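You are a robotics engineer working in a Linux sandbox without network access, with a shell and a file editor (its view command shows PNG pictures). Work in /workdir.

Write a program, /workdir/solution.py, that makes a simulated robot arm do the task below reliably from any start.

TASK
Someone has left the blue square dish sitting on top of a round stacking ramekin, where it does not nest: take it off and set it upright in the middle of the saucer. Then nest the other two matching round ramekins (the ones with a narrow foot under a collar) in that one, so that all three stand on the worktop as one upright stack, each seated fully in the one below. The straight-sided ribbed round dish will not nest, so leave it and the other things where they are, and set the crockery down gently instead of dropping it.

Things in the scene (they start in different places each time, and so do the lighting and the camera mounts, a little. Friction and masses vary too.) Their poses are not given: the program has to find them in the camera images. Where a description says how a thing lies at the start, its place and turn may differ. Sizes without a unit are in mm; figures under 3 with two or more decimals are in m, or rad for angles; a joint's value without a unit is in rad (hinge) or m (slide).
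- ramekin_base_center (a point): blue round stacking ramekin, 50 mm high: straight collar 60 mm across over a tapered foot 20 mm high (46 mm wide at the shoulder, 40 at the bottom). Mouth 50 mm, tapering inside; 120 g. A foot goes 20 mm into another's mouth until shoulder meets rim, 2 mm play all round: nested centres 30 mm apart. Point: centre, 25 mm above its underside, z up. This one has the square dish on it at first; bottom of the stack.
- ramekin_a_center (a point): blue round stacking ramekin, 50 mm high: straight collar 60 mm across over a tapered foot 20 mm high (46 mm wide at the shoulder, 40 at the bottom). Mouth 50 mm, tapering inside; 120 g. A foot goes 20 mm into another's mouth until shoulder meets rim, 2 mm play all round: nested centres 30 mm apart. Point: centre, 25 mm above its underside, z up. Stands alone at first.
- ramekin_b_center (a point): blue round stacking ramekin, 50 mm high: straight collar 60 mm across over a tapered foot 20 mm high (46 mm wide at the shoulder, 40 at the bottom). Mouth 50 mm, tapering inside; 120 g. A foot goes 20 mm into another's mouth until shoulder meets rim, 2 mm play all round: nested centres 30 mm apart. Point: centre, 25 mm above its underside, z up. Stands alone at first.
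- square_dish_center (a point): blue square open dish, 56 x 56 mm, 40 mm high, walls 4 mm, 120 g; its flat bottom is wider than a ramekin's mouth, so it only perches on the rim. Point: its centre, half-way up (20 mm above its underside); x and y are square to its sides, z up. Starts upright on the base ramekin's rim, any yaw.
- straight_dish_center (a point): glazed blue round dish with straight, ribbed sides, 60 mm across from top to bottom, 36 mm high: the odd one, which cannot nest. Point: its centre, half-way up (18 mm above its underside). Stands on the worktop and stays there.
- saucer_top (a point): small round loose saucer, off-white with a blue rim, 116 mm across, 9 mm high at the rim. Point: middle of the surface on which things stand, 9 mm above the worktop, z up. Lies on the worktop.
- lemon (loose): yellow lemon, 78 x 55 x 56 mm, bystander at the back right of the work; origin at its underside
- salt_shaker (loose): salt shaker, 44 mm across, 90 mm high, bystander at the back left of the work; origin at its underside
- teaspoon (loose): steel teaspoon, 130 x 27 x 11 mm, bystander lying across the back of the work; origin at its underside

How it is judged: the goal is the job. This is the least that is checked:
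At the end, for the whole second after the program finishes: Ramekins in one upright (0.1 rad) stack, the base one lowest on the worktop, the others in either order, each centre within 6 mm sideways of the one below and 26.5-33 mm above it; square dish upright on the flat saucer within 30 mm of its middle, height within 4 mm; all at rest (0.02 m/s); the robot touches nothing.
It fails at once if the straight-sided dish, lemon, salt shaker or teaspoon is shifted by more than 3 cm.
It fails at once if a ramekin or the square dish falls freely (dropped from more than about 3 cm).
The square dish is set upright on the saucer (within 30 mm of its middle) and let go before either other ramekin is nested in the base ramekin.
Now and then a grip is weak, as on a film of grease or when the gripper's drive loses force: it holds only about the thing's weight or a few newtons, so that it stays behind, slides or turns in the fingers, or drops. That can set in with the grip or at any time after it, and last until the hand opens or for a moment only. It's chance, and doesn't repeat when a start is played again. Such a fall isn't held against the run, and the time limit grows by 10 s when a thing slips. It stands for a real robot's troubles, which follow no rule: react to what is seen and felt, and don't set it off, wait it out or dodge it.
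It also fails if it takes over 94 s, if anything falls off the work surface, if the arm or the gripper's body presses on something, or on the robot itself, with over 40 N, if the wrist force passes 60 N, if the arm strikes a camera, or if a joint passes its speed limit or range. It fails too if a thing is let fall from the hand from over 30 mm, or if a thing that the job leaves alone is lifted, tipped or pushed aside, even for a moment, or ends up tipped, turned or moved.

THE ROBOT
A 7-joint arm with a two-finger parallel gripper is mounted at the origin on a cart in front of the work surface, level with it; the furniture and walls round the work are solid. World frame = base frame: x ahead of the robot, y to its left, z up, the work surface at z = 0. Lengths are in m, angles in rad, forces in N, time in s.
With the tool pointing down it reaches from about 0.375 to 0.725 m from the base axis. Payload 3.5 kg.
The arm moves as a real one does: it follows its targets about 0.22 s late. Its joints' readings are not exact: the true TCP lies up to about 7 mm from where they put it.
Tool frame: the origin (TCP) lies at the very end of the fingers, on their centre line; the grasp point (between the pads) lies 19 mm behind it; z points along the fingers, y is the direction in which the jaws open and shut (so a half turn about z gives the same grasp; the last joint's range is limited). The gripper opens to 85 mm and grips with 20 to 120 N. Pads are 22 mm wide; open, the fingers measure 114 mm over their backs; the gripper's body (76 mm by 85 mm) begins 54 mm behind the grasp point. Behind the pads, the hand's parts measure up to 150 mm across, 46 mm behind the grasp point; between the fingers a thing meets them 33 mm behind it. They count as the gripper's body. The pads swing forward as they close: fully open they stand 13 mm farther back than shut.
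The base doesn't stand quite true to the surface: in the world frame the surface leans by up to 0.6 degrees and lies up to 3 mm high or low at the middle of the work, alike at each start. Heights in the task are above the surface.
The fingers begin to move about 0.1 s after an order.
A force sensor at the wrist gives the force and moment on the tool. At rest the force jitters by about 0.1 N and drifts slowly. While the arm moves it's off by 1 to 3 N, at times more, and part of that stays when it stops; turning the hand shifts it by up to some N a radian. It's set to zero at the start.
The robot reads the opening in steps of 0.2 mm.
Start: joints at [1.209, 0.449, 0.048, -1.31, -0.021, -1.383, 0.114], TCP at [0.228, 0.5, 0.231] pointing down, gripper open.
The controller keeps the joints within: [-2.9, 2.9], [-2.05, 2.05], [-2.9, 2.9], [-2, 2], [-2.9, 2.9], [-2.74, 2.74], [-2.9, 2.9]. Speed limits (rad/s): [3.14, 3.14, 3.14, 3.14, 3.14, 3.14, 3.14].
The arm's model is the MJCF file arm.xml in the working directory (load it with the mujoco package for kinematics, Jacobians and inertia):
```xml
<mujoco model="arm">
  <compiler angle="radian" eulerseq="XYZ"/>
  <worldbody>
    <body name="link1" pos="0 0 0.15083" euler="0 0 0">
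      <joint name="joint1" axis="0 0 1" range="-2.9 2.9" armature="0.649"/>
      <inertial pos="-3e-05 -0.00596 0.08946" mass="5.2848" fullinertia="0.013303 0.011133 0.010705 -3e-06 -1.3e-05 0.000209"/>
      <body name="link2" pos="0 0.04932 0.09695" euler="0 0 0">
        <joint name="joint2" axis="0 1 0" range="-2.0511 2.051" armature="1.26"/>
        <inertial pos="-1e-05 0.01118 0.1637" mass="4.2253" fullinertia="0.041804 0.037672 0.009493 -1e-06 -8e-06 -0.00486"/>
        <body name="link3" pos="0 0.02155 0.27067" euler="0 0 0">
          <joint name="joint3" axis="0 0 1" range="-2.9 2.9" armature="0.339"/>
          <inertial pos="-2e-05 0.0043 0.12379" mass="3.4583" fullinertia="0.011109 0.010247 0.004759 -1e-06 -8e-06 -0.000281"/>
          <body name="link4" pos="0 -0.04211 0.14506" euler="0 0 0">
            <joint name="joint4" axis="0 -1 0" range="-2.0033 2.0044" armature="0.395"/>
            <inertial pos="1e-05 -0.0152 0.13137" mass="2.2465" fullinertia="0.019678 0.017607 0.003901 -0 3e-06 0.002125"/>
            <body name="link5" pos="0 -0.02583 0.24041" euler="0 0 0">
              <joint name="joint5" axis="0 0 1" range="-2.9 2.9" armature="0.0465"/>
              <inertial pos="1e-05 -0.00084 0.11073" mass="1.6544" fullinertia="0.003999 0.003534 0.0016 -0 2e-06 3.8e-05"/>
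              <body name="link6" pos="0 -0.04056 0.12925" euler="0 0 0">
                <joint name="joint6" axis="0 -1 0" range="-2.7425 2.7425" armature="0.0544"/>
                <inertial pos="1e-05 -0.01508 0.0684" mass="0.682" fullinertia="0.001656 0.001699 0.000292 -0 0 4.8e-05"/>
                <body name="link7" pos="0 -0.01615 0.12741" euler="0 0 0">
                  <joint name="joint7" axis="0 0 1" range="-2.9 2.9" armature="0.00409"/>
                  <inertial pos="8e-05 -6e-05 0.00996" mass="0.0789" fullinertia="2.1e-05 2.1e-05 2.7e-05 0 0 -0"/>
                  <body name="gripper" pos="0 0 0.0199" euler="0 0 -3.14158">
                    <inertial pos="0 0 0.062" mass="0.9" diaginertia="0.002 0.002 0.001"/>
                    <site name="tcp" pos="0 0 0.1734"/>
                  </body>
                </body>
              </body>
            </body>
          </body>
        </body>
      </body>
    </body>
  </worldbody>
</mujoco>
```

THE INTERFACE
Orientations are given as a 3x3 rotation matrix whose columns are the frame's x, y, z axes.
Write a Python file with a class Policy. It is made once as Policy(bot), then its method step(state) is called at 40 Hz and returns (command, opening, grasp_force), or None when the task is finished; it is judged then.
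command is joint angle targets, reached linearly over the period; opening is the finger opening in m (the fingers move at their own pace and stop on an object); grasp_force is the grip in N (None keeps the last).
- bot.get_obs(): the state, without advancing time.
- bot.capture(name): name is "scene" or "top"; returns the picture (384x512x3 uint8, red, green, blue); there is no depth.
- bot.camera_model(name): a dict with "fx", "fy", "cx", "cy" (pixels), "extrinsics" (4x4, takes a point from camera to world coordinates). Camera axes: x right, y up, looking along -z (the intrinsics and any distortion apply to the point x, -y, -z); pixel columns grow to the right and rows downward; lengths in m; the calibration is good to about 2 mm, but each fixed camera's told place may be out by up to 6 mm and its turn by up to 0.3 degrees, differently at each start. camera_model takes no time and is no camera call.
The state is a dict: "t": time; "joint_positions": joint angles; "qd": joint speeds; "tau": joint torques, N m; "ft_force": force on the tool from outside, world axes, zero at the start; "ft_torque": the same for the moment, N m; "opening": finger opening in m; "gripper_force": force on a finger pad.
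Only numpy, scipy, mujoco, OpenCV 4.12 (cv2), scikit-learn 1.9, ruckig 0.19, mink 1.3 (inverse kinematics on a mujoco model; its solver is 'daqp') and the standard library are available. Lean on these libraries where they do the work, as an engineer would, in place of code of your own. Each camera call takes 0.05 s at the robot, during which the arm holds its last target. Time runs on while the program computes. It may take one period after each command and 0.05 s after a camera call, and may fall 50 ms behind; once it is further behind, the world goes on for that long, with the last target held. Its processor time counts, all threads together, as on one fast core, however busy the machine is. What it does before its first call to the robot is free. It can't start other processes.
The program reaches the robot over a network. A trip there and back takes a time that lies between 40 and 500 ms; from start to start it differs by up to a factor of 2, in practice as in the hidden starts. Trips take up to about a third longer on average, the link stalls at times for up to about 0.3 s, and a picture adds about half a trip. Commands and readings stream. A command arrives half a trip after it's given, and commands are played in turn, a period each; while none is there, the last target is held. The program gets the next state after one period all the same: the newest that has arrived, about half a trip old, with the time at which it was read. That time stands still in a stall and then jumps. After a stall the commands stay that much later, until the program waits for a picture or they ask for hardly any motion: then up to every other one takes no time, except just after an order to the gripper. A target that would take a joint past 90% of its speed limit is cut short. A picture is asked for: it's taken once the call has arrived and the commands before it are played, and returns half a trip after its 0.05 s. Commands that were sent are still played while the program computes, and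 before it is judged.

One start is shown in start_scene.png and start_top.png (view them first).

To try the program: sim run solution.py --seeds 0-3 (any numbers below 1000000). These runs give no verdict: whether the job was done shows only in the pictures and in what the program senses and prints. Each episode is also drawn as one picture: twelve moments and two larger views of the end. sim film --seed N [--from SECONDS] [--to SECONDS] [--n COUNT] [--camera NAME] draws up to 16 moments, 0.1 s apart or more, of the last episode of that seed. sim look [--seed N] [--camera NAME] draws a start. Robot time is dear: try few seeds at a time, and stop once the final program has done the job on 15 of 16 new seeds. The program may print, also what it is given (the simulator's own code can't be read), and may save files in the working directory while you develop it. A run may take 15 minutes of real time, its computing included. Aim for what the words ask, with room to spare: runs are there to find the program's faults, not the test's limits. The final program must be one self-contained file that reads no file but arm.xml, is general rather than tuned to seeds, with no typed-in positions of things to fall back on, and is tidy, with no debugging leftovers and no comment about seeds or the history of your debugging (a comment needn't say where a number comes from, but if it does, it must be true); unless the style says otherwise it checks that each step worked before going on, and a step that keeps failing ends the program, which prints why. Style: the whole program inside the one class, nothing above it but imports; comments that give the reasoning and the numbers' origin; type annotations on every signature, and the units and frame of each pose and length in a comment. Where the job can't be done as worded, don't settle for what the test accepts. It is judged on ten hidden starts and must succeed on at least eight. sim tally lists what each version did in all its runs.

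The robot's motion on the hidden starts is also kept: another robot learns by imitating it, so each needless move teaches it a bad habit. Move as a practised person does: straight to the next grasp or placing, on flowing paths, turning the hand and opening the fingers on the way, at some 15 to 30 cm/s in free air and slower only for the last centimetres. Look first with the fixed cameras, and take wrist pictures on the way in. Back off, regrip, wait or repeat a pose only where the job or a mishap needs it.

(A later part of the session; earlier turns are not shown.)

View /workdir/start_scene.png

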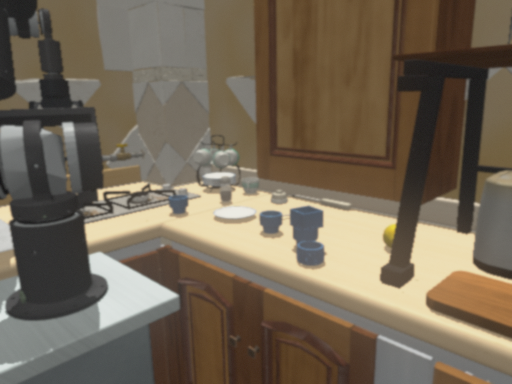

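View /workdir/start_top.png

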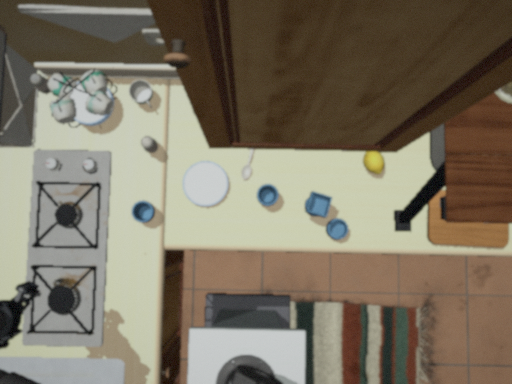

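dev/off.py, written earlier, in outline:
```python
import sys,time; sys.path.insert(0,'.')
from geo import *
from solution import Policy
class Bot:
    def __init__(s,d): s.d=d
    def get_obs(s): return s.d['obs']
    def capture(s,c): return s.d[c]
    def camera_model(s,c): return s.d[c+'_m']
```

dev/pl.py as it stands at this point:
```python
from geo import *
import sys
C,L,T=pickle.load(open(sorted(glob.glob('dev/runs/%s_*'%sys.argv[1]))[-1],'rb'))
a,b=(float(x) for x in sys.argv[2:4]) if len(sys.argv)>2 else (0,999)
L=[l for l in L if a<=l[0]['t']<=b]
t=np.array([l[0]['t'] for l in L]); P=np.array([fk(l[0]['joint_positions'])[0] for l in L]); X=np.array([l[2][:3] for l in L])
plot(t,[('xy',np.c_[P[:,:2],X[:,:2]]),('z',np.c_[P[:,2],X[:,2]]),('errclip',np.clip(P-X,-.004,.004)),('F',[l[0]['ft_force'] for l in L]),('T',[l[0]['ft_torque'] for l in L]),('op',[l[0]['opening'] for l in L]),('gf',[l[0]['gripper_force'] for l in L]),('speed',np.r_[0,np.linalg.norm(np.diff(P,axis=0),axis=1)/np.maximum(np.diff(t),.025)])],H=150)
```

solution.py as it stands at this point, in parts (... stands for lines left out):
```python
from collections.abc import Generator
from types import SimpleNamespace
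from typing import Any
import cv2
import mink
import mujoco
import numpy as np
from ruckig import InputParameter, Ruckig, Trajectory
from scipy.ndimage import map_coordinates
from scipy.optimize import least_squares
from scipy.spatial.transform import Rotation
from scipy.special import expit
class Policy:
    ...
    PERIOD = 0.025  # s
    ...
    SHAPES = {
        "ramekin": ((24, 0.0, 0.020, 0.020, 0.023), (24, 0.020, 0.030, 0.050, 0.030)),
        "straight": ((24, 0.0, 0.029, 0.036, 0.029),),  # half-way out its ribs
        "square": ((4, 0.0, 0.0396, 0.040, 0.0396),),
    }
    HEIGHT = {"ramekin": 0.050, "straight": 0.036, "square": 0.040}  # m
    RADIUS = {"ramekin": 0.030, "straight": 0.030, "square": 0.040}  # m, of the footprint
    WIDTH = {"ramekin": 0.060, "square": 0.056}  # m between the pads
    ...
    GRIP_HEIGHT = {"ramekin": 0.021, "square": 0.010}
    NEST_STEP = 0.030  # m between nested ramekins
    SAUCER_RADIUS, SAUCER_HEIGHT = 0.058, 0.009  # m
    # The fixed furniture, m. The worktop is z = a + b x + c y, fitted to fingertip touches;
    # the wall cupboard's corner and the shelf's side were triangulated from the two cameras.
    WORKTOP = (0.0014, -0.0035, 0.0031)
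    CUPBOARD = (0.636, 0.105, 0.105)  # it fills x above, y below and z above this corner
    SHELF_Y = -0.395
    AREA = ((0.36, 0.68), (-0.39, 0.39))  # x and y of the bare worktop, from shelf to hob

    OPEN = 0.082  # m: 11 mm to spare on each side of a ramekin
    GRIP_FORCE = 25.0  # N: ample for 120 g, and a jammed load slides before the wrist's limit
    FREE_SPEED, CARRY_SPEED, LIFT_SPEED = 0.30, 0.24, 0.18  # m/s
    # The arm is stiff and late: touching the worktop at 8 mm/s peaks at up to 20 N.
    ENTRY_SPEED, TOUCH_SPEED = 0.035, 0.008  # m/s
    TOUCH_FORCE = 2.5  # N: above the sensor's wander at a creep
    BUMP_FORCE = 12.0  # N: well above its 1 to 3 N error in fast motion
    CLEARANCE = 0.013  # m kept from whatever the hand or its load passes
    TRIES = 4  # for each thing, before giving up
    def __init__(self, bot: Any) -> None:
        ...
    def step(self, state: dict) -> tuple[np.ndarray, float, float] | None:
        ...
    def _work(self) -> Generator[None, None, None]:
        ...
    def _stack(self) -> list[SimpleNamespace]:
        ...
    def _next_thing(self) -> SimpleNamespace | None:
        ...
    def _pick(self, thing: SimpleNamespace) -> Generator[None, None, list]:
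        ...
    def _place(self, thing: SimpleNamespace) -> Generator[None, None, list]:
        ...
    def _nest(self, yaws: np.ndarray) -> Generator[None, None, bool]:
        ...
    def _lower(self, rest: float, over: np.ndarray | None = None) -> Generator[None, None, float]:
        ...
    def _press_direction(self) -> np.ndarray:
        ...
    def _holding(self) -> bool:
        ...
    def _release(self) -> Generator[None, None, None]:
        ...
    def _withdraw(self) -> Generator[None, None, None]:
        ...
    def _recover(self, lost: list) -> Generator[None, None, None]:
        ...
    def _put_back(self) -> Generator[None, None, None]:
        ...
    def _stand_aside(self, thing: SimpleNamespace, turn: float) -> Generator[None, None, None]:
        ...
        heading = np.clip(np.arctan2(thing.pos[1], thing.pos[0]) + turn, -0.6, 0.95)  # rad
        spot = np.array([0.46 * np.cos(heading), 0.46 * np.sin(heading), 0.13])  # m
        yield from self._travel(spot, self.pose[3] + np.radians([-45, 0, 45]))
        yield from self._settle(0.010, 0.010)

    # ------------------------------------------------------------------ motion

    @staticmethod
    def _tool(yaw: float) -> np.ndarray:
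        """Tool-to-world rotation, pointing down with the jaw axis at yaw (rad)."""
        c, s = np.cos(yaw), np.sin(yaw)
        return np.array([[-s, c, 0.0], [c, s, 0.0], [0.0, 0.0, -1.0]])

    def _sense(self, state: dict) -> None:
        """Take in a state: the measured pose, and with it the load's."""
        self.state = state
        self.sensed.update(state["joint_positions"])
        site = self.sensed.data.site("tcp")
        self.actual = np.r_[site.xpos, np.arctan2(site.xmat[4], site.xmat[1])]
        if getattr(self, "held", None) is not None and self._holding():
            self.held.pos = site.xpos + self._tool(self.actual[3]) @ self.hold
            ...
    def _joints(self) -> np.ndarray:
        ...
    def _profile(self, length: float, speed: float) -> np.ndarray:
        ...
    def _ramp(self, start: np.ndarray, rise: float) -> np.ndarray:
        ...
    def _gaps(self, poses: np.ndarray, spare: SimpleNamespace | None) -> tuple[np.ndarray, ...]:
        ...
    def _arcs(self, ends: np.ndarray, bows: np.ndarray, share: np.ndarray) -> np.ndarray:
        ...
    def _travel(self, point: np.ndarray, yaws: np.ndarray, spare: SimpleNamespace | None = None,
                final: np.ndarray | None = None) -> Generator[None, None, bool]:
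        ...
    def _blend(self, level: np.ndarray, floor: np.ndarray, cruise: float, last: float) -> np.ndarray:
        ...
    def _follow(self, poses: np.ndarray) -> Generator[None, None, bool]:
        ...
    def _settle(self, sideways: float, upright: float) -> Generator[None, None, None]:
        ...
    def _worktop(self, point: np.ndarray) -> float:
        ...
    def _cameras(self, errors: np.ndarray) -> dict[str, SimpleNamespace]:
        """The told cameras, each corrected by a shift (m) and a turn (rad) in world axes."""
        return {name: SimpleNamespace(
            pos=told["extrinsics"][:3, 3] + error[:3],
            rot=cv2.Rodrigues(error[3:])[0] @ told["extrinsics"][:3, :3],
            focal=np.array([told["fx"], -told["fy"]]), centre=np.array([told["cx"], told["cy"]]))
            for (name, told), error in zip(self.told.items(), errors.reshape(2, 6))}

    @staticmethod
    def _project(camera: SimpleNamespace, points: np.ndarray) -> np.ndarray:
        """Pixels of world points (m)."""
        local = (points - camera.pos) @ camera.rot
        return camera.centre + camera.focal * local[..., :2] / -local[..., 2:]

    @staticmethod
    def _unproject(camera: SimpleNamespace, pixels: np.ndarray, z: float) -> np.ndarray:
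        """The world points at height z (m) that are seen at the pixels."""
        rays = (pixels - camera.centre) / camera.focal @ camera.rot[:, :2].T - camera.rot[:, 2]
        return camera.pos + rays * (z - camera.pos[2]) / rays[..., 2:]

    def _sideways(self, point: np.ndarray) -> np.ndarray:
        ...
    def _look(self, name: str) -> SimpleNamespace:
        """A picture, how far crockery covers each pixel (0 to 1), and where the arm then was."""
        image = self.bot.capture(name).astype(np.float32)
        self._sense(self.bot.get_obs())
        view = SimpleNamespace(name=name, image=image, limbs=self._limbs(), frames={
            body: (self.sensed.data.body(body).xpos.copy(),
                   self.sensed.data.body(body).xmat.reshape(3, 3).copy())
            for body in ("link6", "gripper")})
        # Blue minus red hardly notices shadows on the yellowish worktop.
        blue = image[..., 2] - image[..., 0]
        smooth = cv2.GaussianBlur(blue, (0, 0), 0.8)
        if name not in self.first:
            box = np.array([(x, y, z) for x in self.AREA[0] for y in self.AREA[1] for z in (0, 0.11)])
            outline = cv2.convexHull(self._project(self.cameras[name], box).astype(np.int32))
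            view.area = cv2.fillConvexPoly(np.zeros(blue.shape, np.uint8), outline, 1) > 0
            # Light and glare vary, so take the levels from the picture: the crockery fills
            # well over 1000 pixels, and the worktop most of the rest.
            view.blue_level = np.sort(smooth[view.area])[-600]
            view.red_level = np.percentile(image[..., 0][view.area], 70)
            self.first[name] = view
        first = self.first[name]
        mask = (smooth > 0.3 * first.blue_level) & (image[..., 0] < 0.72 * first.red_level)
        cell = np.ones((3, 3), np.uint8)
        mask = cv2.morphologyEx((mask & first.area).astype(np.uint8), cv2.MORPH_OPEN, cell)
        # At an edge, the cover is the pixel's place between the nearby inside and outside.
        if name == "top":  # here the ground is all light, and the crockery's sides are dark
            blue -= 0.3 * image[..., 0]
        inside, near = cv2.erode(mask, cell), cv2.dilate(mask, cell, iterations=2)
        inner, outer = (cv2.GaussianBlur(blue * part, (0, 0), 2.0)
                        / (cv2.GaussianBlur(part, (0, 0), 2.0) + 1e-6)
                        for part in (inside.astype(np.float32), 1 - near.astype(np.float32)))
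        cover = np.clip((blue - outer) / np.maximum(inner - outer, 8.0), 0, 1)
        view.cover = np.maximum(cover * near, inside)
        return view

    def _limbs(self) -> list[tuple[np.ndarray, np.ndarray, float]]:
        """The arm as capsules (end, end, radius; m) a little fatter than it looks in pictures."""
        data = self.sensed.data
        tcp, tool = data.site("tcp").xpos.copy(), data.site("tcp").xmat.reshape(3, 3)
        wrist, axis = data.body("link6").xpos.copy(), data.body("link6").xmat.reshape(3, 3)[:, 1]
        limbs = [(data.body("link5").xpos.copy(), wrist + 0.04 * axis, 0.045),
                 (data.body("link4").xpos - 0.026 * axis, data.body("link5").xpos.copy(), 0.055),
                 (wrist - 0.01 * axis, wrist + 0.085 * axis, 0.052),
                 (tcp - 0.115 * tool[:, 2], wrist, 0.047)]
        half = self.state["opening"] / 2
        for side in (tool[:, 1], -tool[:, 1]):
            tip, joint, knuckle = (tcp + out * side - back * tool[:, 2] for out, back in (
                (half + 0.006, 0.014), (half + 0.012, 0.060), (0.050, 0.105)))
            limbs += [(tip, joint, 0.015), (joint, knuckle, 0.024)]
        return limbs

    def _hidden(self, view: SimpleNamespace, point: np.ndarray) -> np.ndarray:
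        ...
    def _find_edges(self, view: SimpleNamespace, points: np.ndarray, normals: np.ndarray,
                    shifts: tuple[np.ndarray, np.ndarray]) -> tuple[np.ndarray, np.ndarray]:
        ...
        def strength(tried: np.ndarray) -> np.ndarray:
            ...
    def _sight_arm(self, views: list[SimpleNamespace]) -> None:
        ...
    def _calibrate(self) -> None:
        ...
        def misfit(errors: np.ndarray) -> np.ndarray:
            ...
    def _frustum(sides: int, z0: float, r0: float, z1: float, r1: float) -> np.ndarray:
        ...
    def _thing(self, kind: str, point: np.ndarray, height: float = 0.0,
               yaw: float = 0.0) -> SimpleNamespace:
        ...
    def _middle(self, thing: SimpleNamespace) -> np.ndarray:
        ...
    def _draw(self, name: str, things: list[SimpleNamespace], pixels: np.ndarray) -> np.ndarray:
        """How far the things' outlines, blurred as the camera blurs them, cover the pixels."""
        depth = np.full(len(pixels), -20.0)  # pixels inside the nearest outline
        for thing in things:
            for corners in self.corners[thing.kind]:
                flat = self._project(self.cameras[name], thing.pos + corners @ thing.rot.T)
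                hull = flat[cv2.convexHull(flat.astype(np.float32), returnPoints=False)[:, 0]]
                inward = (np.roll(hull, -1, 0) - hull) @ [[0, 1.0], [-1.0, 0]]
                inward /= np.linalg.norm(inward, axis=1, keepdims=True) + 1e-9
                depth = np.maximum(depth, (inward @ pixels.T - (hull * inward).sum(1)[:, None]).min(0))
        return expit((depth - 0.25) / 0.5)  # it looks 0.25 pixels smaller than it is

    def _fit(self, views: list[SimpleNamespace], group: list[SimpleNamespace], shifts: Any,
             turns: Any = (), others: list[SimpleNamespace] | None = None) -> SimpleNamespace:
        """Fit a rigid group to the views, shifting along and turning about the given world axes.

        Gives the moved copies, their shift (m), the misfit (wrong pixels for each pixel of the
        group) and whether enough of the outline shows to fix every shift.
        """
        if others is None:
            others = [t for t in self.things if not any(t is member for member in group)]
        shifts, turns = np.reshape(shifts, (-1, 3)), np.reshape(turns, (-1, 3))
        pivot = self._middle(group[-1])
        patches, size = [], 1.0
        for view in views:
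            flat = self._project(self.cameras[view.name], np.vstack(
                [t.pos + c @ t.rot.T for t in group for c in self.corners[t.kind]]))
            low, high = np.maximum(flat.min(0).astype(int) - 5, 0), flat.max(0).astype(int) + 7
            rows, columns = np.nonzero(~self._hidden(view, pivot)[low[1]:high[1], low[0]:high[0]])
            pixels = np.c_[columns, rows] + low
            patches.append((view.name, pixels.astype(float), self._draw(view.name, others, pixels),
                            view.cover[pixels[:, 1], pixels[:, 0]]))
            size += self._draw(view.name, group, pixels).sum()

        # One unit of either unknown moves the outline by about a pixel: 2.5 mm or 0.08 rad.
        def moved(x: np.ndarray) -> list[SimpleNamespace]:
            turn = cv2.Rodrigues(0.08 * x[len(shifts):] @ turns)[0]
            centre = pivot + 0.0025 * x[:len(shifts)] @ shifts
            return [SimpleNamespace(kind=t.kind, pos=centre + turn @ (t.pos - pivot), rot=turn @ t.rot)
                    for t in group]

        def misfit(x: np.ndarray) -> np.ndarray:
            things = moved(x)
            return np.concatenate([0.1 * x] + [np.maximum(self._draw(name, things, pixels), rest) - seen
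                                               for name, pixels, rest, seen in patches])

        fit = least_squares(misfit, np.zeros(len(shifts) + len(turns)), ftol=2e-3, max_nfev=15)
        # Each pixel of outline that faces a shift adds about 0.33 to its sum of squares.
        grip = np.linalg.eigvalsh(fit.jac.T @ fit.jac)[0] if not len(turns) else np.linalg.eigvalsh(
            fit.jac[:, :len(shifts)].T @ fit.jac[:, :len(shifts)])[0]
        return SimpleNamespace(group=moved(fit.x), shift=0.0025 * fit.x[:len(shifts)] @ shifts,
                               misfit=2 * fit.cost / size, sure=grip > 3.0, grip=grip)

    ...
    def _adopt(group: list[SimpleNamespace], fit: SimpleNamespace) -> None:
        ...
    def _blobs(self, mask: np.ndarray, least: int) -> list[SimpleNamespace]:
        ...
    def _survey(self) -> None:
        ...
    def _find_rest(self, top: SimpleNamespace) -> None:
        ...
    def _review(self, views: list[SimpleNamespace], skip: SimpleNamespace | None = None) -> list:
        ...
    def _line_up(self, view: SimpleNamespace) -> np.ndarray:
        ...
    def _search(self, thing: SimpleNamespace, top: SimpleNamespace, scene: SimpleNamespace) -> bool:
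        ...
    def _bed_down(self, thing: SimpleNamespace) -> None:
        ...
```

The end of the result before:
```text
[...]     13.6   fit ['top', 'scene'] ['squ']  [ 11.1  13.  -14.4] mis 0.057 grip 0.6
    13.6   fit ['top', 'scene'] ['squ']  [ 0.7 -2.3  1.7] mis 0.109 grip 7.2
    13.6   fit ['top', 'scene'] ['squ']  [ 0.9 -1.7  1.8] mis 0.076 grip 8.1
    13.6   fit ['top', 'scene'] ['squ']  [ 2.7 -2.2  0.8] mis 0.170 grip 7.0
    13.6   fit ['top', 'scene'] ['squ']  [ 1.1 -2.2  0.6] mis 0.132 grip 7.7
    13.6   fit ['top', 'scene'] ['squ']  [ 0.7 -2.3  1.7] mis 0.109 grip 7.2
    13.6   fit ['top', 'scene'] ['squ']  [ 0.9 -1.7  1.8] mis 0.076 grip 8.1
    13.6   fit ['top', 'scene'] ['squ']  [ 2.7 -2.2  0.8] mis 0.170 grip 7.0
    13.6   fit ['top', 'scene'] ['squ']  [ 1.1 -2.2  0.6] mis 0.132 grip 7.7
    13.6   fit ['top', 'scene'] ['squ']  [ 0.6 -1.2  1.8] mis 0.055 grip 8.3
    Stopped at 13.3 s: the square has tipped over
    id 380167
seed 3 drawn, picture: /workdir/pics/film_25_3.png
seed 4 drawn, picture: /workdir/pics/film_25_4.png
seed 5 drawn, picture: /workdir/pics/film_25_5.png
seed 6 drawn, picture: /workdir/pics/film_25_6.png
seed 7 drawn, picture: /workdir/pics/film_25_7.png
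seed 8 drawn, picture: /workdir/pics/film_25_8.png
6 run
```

```bash
cd /workdir; cat > dev/rp.py <<'E'
from off import *
from types import SimpleNamespace as NS
def load(i): return pickle.load(open(sorted(glob.glob('dev/runs/%s_*'%i))[-1],'rb'))
class RB:
    def __init__(s,C,T): s.c=C[0]; s.T=T
    def get_obs(s): return s.c['obs']
    def capture(s,n): return s.c['im']
    def camera_model(s,n): return s.T[n]
def replay(i):
    C,L,T=load(i); b=RB(C,T); p=Policy(b); it=iter(C[:2])
    def cap(n): b.c=next(it); return b.c['im']
    b.capture=cap; p._survey(); del b.capture
    def at(n,t):
        c=min([c for c in C[2:] if c['name']==n],key=lambda c:abs(c['obs']['t']-t)); b.c=c; p.cameras=c['cams']
        for th,(k,pos,rot) in zip(p.things,c['things']): th.pos=pos.copy(); th.rot=rot.copy()
        return p._look(n)
    return p,at,C,L
def panel(p,v,th,R=32,k=4):
    c=p._project(p.cameras[v.name],p._middle(th)).round().astype(int); px=np.mgrid[c[1]-R:c[1]+R,c[0]-R:c[0]+R][::-1].reshape(2,-1).T
    g=lambda a:a[px[:,1],px[:,0]].reshape(2*R,2*R,-1)
    cov=g(v.cover); dr=p._draw(v.name,p.things,px).reshape(2*R,2*R,1); h=g(p._hidden(v,p._middle(th)))
    return cv2.resize(np.hstack([g(v.image)[...,::-1],255*np.dstack([cov,cov,dr])*(1-.6*h)+40*h]).astype(np.uint8),None,fx=k,fy=k,interpolation=0)
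def sheet(ims,n=3):
    while len(ims)%n: ims.append(ims[0]*0)
    cv2.imwrite('dev/m.png',np.vstack([np.hstack(ims[i:i+n]) for i in range(0,len(ims),n)]))
E
cat > dev/t9.py <<'E'
from rp import *
ims=[]
for i,n,t,w in [(389099,'scene',10.3,'d'),(389099,'scene',16.7,'b'),(380167,'scene',9.6,'d'),(380167,'scene',13.6,'d'),(380167,'top',13.6,'d'),(381317,'scene',21,'h'),(381317,'scene',12.1,'h'),(405950,'scene',12.3,'h'),(405950,'top',10.3,'b'),(405950,'top',18.2,'b'),(405950,'scene',20.9,'h'),(404638,'top',42.9,'b')]:
    p,at,C,L=replay(i); v=at(n,t); ims.append(panel(p,v,{'d':p.dish,'b':p.base,'h':max(p.ramekins,key=lambda t:t.pos[2])}[w]))
sheet(ims)
E
python dev/t9.py
```

View /workdir/dev/m.png

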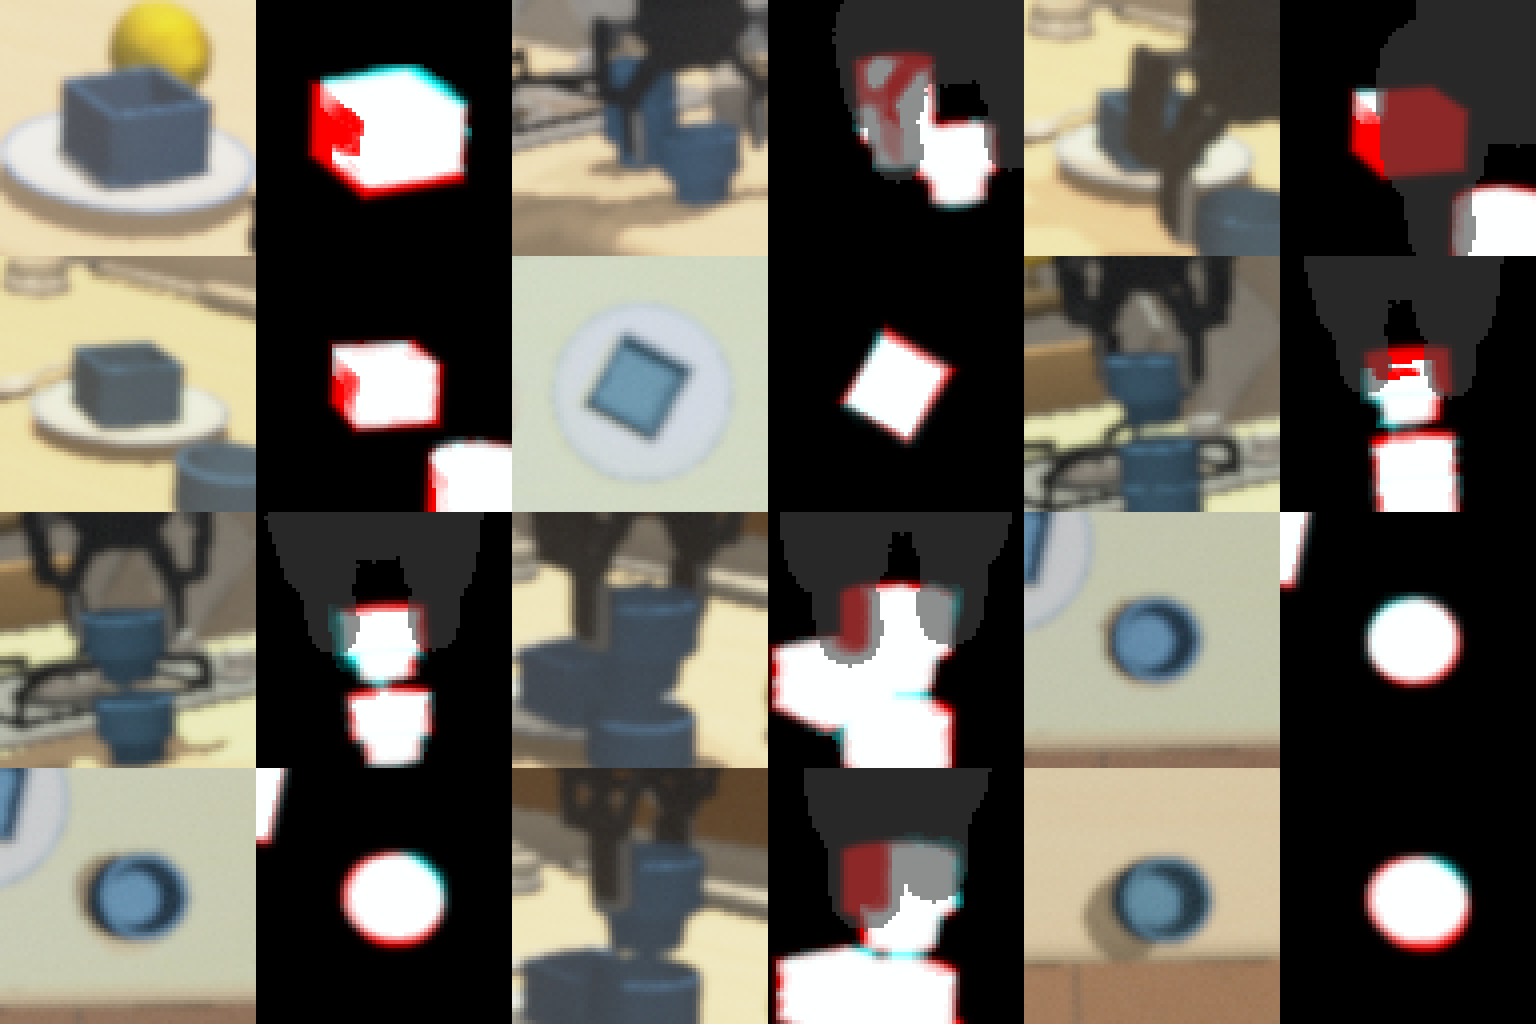

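```bash
cd /workdir; cat > dev/t10.py <<'E'
from rp import *
np.set_printoptions(precision=0,suppress=True,linewidth=220)
for i,n,t,w,row in [(389099,'scene',10.3,'d',0),(380167,'scene',9.6,'d',0),(380167,'scene',13.6,'d',0),(405950,'top',18.2,'b',0),(404638,'top',42.9,'b',0),(381317,'scene',21,'h',-7)]:
    p,at,C,L=replay(i); v=at(n,t); th={'d':p.dish,'b':p.base,'h':max(p.ramekins,key=lambda t:t.pos[2])}[w]
    c=p._project(p.cameras[n],p._middle(th)).round().astype(int)
    s=v.image[c[1]+row-1:c[1]+row+2,c[0]-24:c[0]+22].mean(0).astype(int); print(i,n,p.first[n].blue_level,p.first[n].red_level)
    for r in (s[:,0],s[:,1]-s[:,0],s[:,2]-s[:,0]): print(''.join('%4d'%x for x in r))
E
python dev/t10.py
```

```text
389099 scene 36.297855 230.0
 235 236 237 237 237 232 211 149 101  85  83  82  83  82  82  81  81  81  82  83  85  86  85  85  84  85  85  84  85  84  83  84  84  84  83  83  82  82  81  81  81  79  82 102 147 196
  -1   0  -1  -1  -1   0  -1   3   2   1   3   2   2   3   2   3   3   3   5   6   9  10  11  11  12  12  11  12  12  12  13  12  12  12  12  12  12  12  13  13  14  14  12   9   3  -4
  -3  -4  -5  -4  -5  -5  -6   3   7   9  10  10   9  10   9  10  10  10  13  17  22  24  26  27  28  28  27  28  27  28  29  28  28  29  29  29  30  30  30  31  31  31  28  19   5 -10
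380167 scene 21.280664 232.0
 209 217 219 219 218 220 225 228 223 198 143  96  81  79  78  78  77  75  74  72  73  72  71  71  71  72  73  72  71  70  69  68  69  70  70  71  71  67  68  68  75  97 138 183 205 208
 -16 -17 -13 -13 -11  -7  -4  -1   0   2   3   3   4   4   3   3   0  -3  -7  -7  -9  -8  -6  -8  -7  -6  -5  -1   0  -4  -5  -6  -8  -6  -7  -6  -8  -5  -6  -6  -5  -5  -9 -13 -14 -14
 -51 -57 -54 -50 -43 -34 -26 -22 -20 -19  -8   2   4   5   5   3   0  -9 -15 -18 -19 -18 -17 -17 -16 -15 -10  -4  -4  -9 -13 -14 -16 -15 -14 -13 -15 -13 -14 -13 -14 -18 -33 -50 -58 -62
380167 scene 21.280664 232.0
 204 213 216 215 213 216 221 225 220 193 140  95  83  81  82  82  82  85  87  87  87  87  87  86  86  86  86  86  86  86  86  86  86  86  85  87 105 148 200 226 232 233 234 235 235 236
 -16 -18 -15 -13 -11  -7  -4  -2   0   2   3   4   2   2   1   2   4   7   8   9  10  10   9  10  10  10  10  10  10  10  10  10   9  10  10  10   7   2  -4  -6  -7  -8  -9 -11 -11 -12
 -51 -58 -56 -51 -44 -35 -28 -24 -21 -19  -9   0   2   1   1   3   5   9  13  14  15  15  14  15  16  15  15  14  15  15  15  16  15  15  15  15   6 -13 -34 -40 -43 -47 -53 -58 -62 -65
405950 top 62.018623 188.0
 201 201 201 200 201 199 201 201 202 196 184 167 144 115  73  46  48  76  93 103 104 105 103 106 105 104 104 103 103 103  96  81  57  42  37  41  45  73 115 158 186 197 200 200 200 200
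   2   2   1   3   2   3   2   2   1   1  -2  -8 -12  -9  -2  14  26  34  40  40  41  41  42  40  40  41  42  41  42  41  40  34  25  18  19  17  22  25  20  10   4   2   2   2   2   2
 -20 -20 -20 -19 -21 -20 -20 -20 -21 -21 -25 -29 -33 -25  -4  22  44  60  68  70  72  72  73  71  71  72  73  72  73  72  70  61  47  35  34  31  40  46  33   5 -14 -21 -20 -21 -21 -21
404638 top 49.915592 208.0
 216 217 216 216 217 216 213 201 179 159 146 141 133 111  73  45  53  73  90  97 100 101 101 100 102 101 102  99  99  94  78  57  44  40  39  36  46  75 126 175 203 213 215 215 215 216
 -16 -18 -17 -17 -17 -17 -17 -16 -16 -17 -17 -15 -13 -11   0  12  23  33  37  40  40  40  40  41  39  40  40  41  40  38  35  27  21  19  16  19  24  23  10  -7 -15 -17 -17 -17 -18 -17
 -50 -51 -51 -51 -52 -52 -51 -49 -48 -45 -43 -42 -37 -27  -3  20  37  51  56  60  61  61  61  61  61  61  60  62  61  59  55  43  32  29  26  29  34  35  11 -23 -45 -51 -51 -51 -53 -52
381317 scene 40.771244 234.0
 134 134 133 133 132 130 130 126 115  95  77  70  62  55  58  61  65  69  67  65  64  64  66  69  69  70  69  68  66  65  75  84  78  57  37  36  58  93 118 127 129 128 127 127 127 127
 -25 -25 -25 -25 -25 -24 -25 -24 -20 -15  -6   1   9  21  26  25  24  22  21  20  20  21  22  24  26  25  24  23  20  15   5   0  -1  -1   0  -1  -2  -5  -6  -7  -6  -6  -6  -5  -6  -6
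 -61 -60 -60 -61 -61 -59 -59 -57 -50 -34 -14   1  16  35  43  42  39  36  35  34  34  35  37  41  43  42  41  38  33  24   8  -2  -5  -2   0  -1  -6 -13 -15 -18 -18 -16 -17 -16 -16 -17
```

```bash
cd /workdir; python - <<'E'
s=open('solution.py').read()
def rep(a,b,new):
    global s
    i=s.index(a); j=s.index(b,i) if b else len(s); s=s[:i]+new+s[j:]
rep('        mask = (smooth > 0.3','        view.cover = np','''        dark = first.area & (image[..., 0] < 0.72 * first.red_level)
        cell = np.ones((3, 3), np.uint8)
        core = cv2.erode((dark & (smooth > 0.3 * first.blue_level)).astype(np.uint8), cell)
        # Glare tints part of a picture, so grow from the plain blue by a threshold that follows
        # it: shaded faces lie some 15 grey levels below lit ones, and the arm's black 30 or more.
        lit = self._local_mean(smooth, core, 6.0)
        mask = dark & (smooth > np.minimum(0.3 * lit, 0.65 * lit - 16))
        mask = cv2.morphologyEx(mask * cv2.dilate(core, cell, iterations=9), cv2.MORPH_OPEN, cell)
        if name == "top":  # here the ground is all light, and the crockery's sides are dark
            blue -= 0.3 * image[..., 0]
        # At an edge, the cover is the pixel's place between the nearby inside and outside.
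        inside, near = cv2.erode(mask, cell), cv2.dilate(mask, cell, iterations=2)
        inner, outer = self._local_mean(blue, inside, 1.5), self._local_mean(blue, 1 - near, 1.5)
        cover = np.clip((blue - outer) / np.maximum(inner - outer, 8.0), 0, 1)
''')
s=s.replace('''    def _limbs(self)''','''    @staticmethod
    def _local_mean(values: np.ndarray, mask: np.ndarray, sigma: float) -> np.ndarray:
        """At each pixel, the mean of the values under the mask within about sigma pixels."""
        weights = mask.astype(np.float32)
        return (cv2.GaussianBlur(values * weights, (0, 0), sigma)
                / (cv2.GaussianBlur(weights, (0, 0), sigma) + 1e-9))

    def _limbs(self)''')
s=s.replace("return expit((depth - 0.25) / 0.5)  # it looks 0.25 pixels smaller than it is","return expit((depth - self.SHRINK[name]) / 0.55)")
s=s.replace("    OPEN = 0.082","    SHRINK = {\"top\": 0.2, \"scene\": 0.2}  # pixels by which the blue falls short of an outline\n\n    OPEN = 0.082")
rep('            rows, columns = np.nonzero(~self._hidden','        # One unit of','''            pixels = np.mgrid[low[0]:high[0], low[1]:high[1]].reshape(2, -1).T
            pixels = pixels[(pixels < view.cover.shape[::-1]).all(1)]
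            size += self._draw(view.name, group, pixels).sum()
            pixels = pixels[~self._hidden(view, pivot)[pixels[:, 1], pixels[:, 0]]]
            patches.append((view.name, pixels.astype(float), self._draw(view.name, others, pixels),
                            view.cover[pixels[:, 1], pixels[:, 0]]))

''')
open('solution.py','w').write(s)
E
cat > dev/t11.py <<'E'
from rp import *
np.set_printoptions(precision=2,suppress=True,linewidth=220)
S={'top':[],'scene':[]}; R=[]
for d in caps():
    p=Policy(Bot(d)); p._survey(); R+=[p._project(p.cameras['scene'],p._unproject(p.cameras['top'],a,z))-b for a,b,z in p.ties]
    for n in S:
        o=[]
        for t in p.ramekins:
            g=np.arange(-.3,.8,.05); m=[]
            for x in g:
                p.SHRINK={n:x}; m.append(p._fit([p.first[n]],[t],np.eye(3)[:2] if n=='top' else [p._sideways(t.pos),[0,0,1]]).misfit)
            o.append(g[np.argmin(m)])
        S[n].append(o)
for n in S: print(n,np.ravel(S[n]),np.median(S[n]))
print(np.std(R,0))
E
export OMP_NUM_THREADS=1 OPENBLAS_NUM_THREADS=1; python dev/t11.py; python dev/t9.py
```

View /workdir/dev/m.png

```text
top [0.65 0.5  0.75 0.3  0.6  0.6  0.7  0.75 0.65 0.65 0.4  0.45 0.4  0.45 0.7  0.7  0.6  0.5  0.55 0.45 0.6  0.6  0.7  0.5  0.65 0.55 0.35 0.55] 0.5999999999999999
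scene [0.45 0.65 0.55 0.55 0.6  0.7  0.55 0.6  0.75 0.75 0.65 0.65 0.65 0.45 0.6  0.55 0.75 0.7  0.75 0.75 0.6  0.45 0.55 0.5  0.75 0.75 0.7  0.45] 0.6249999999999998
[0.17 0.2 ]
```

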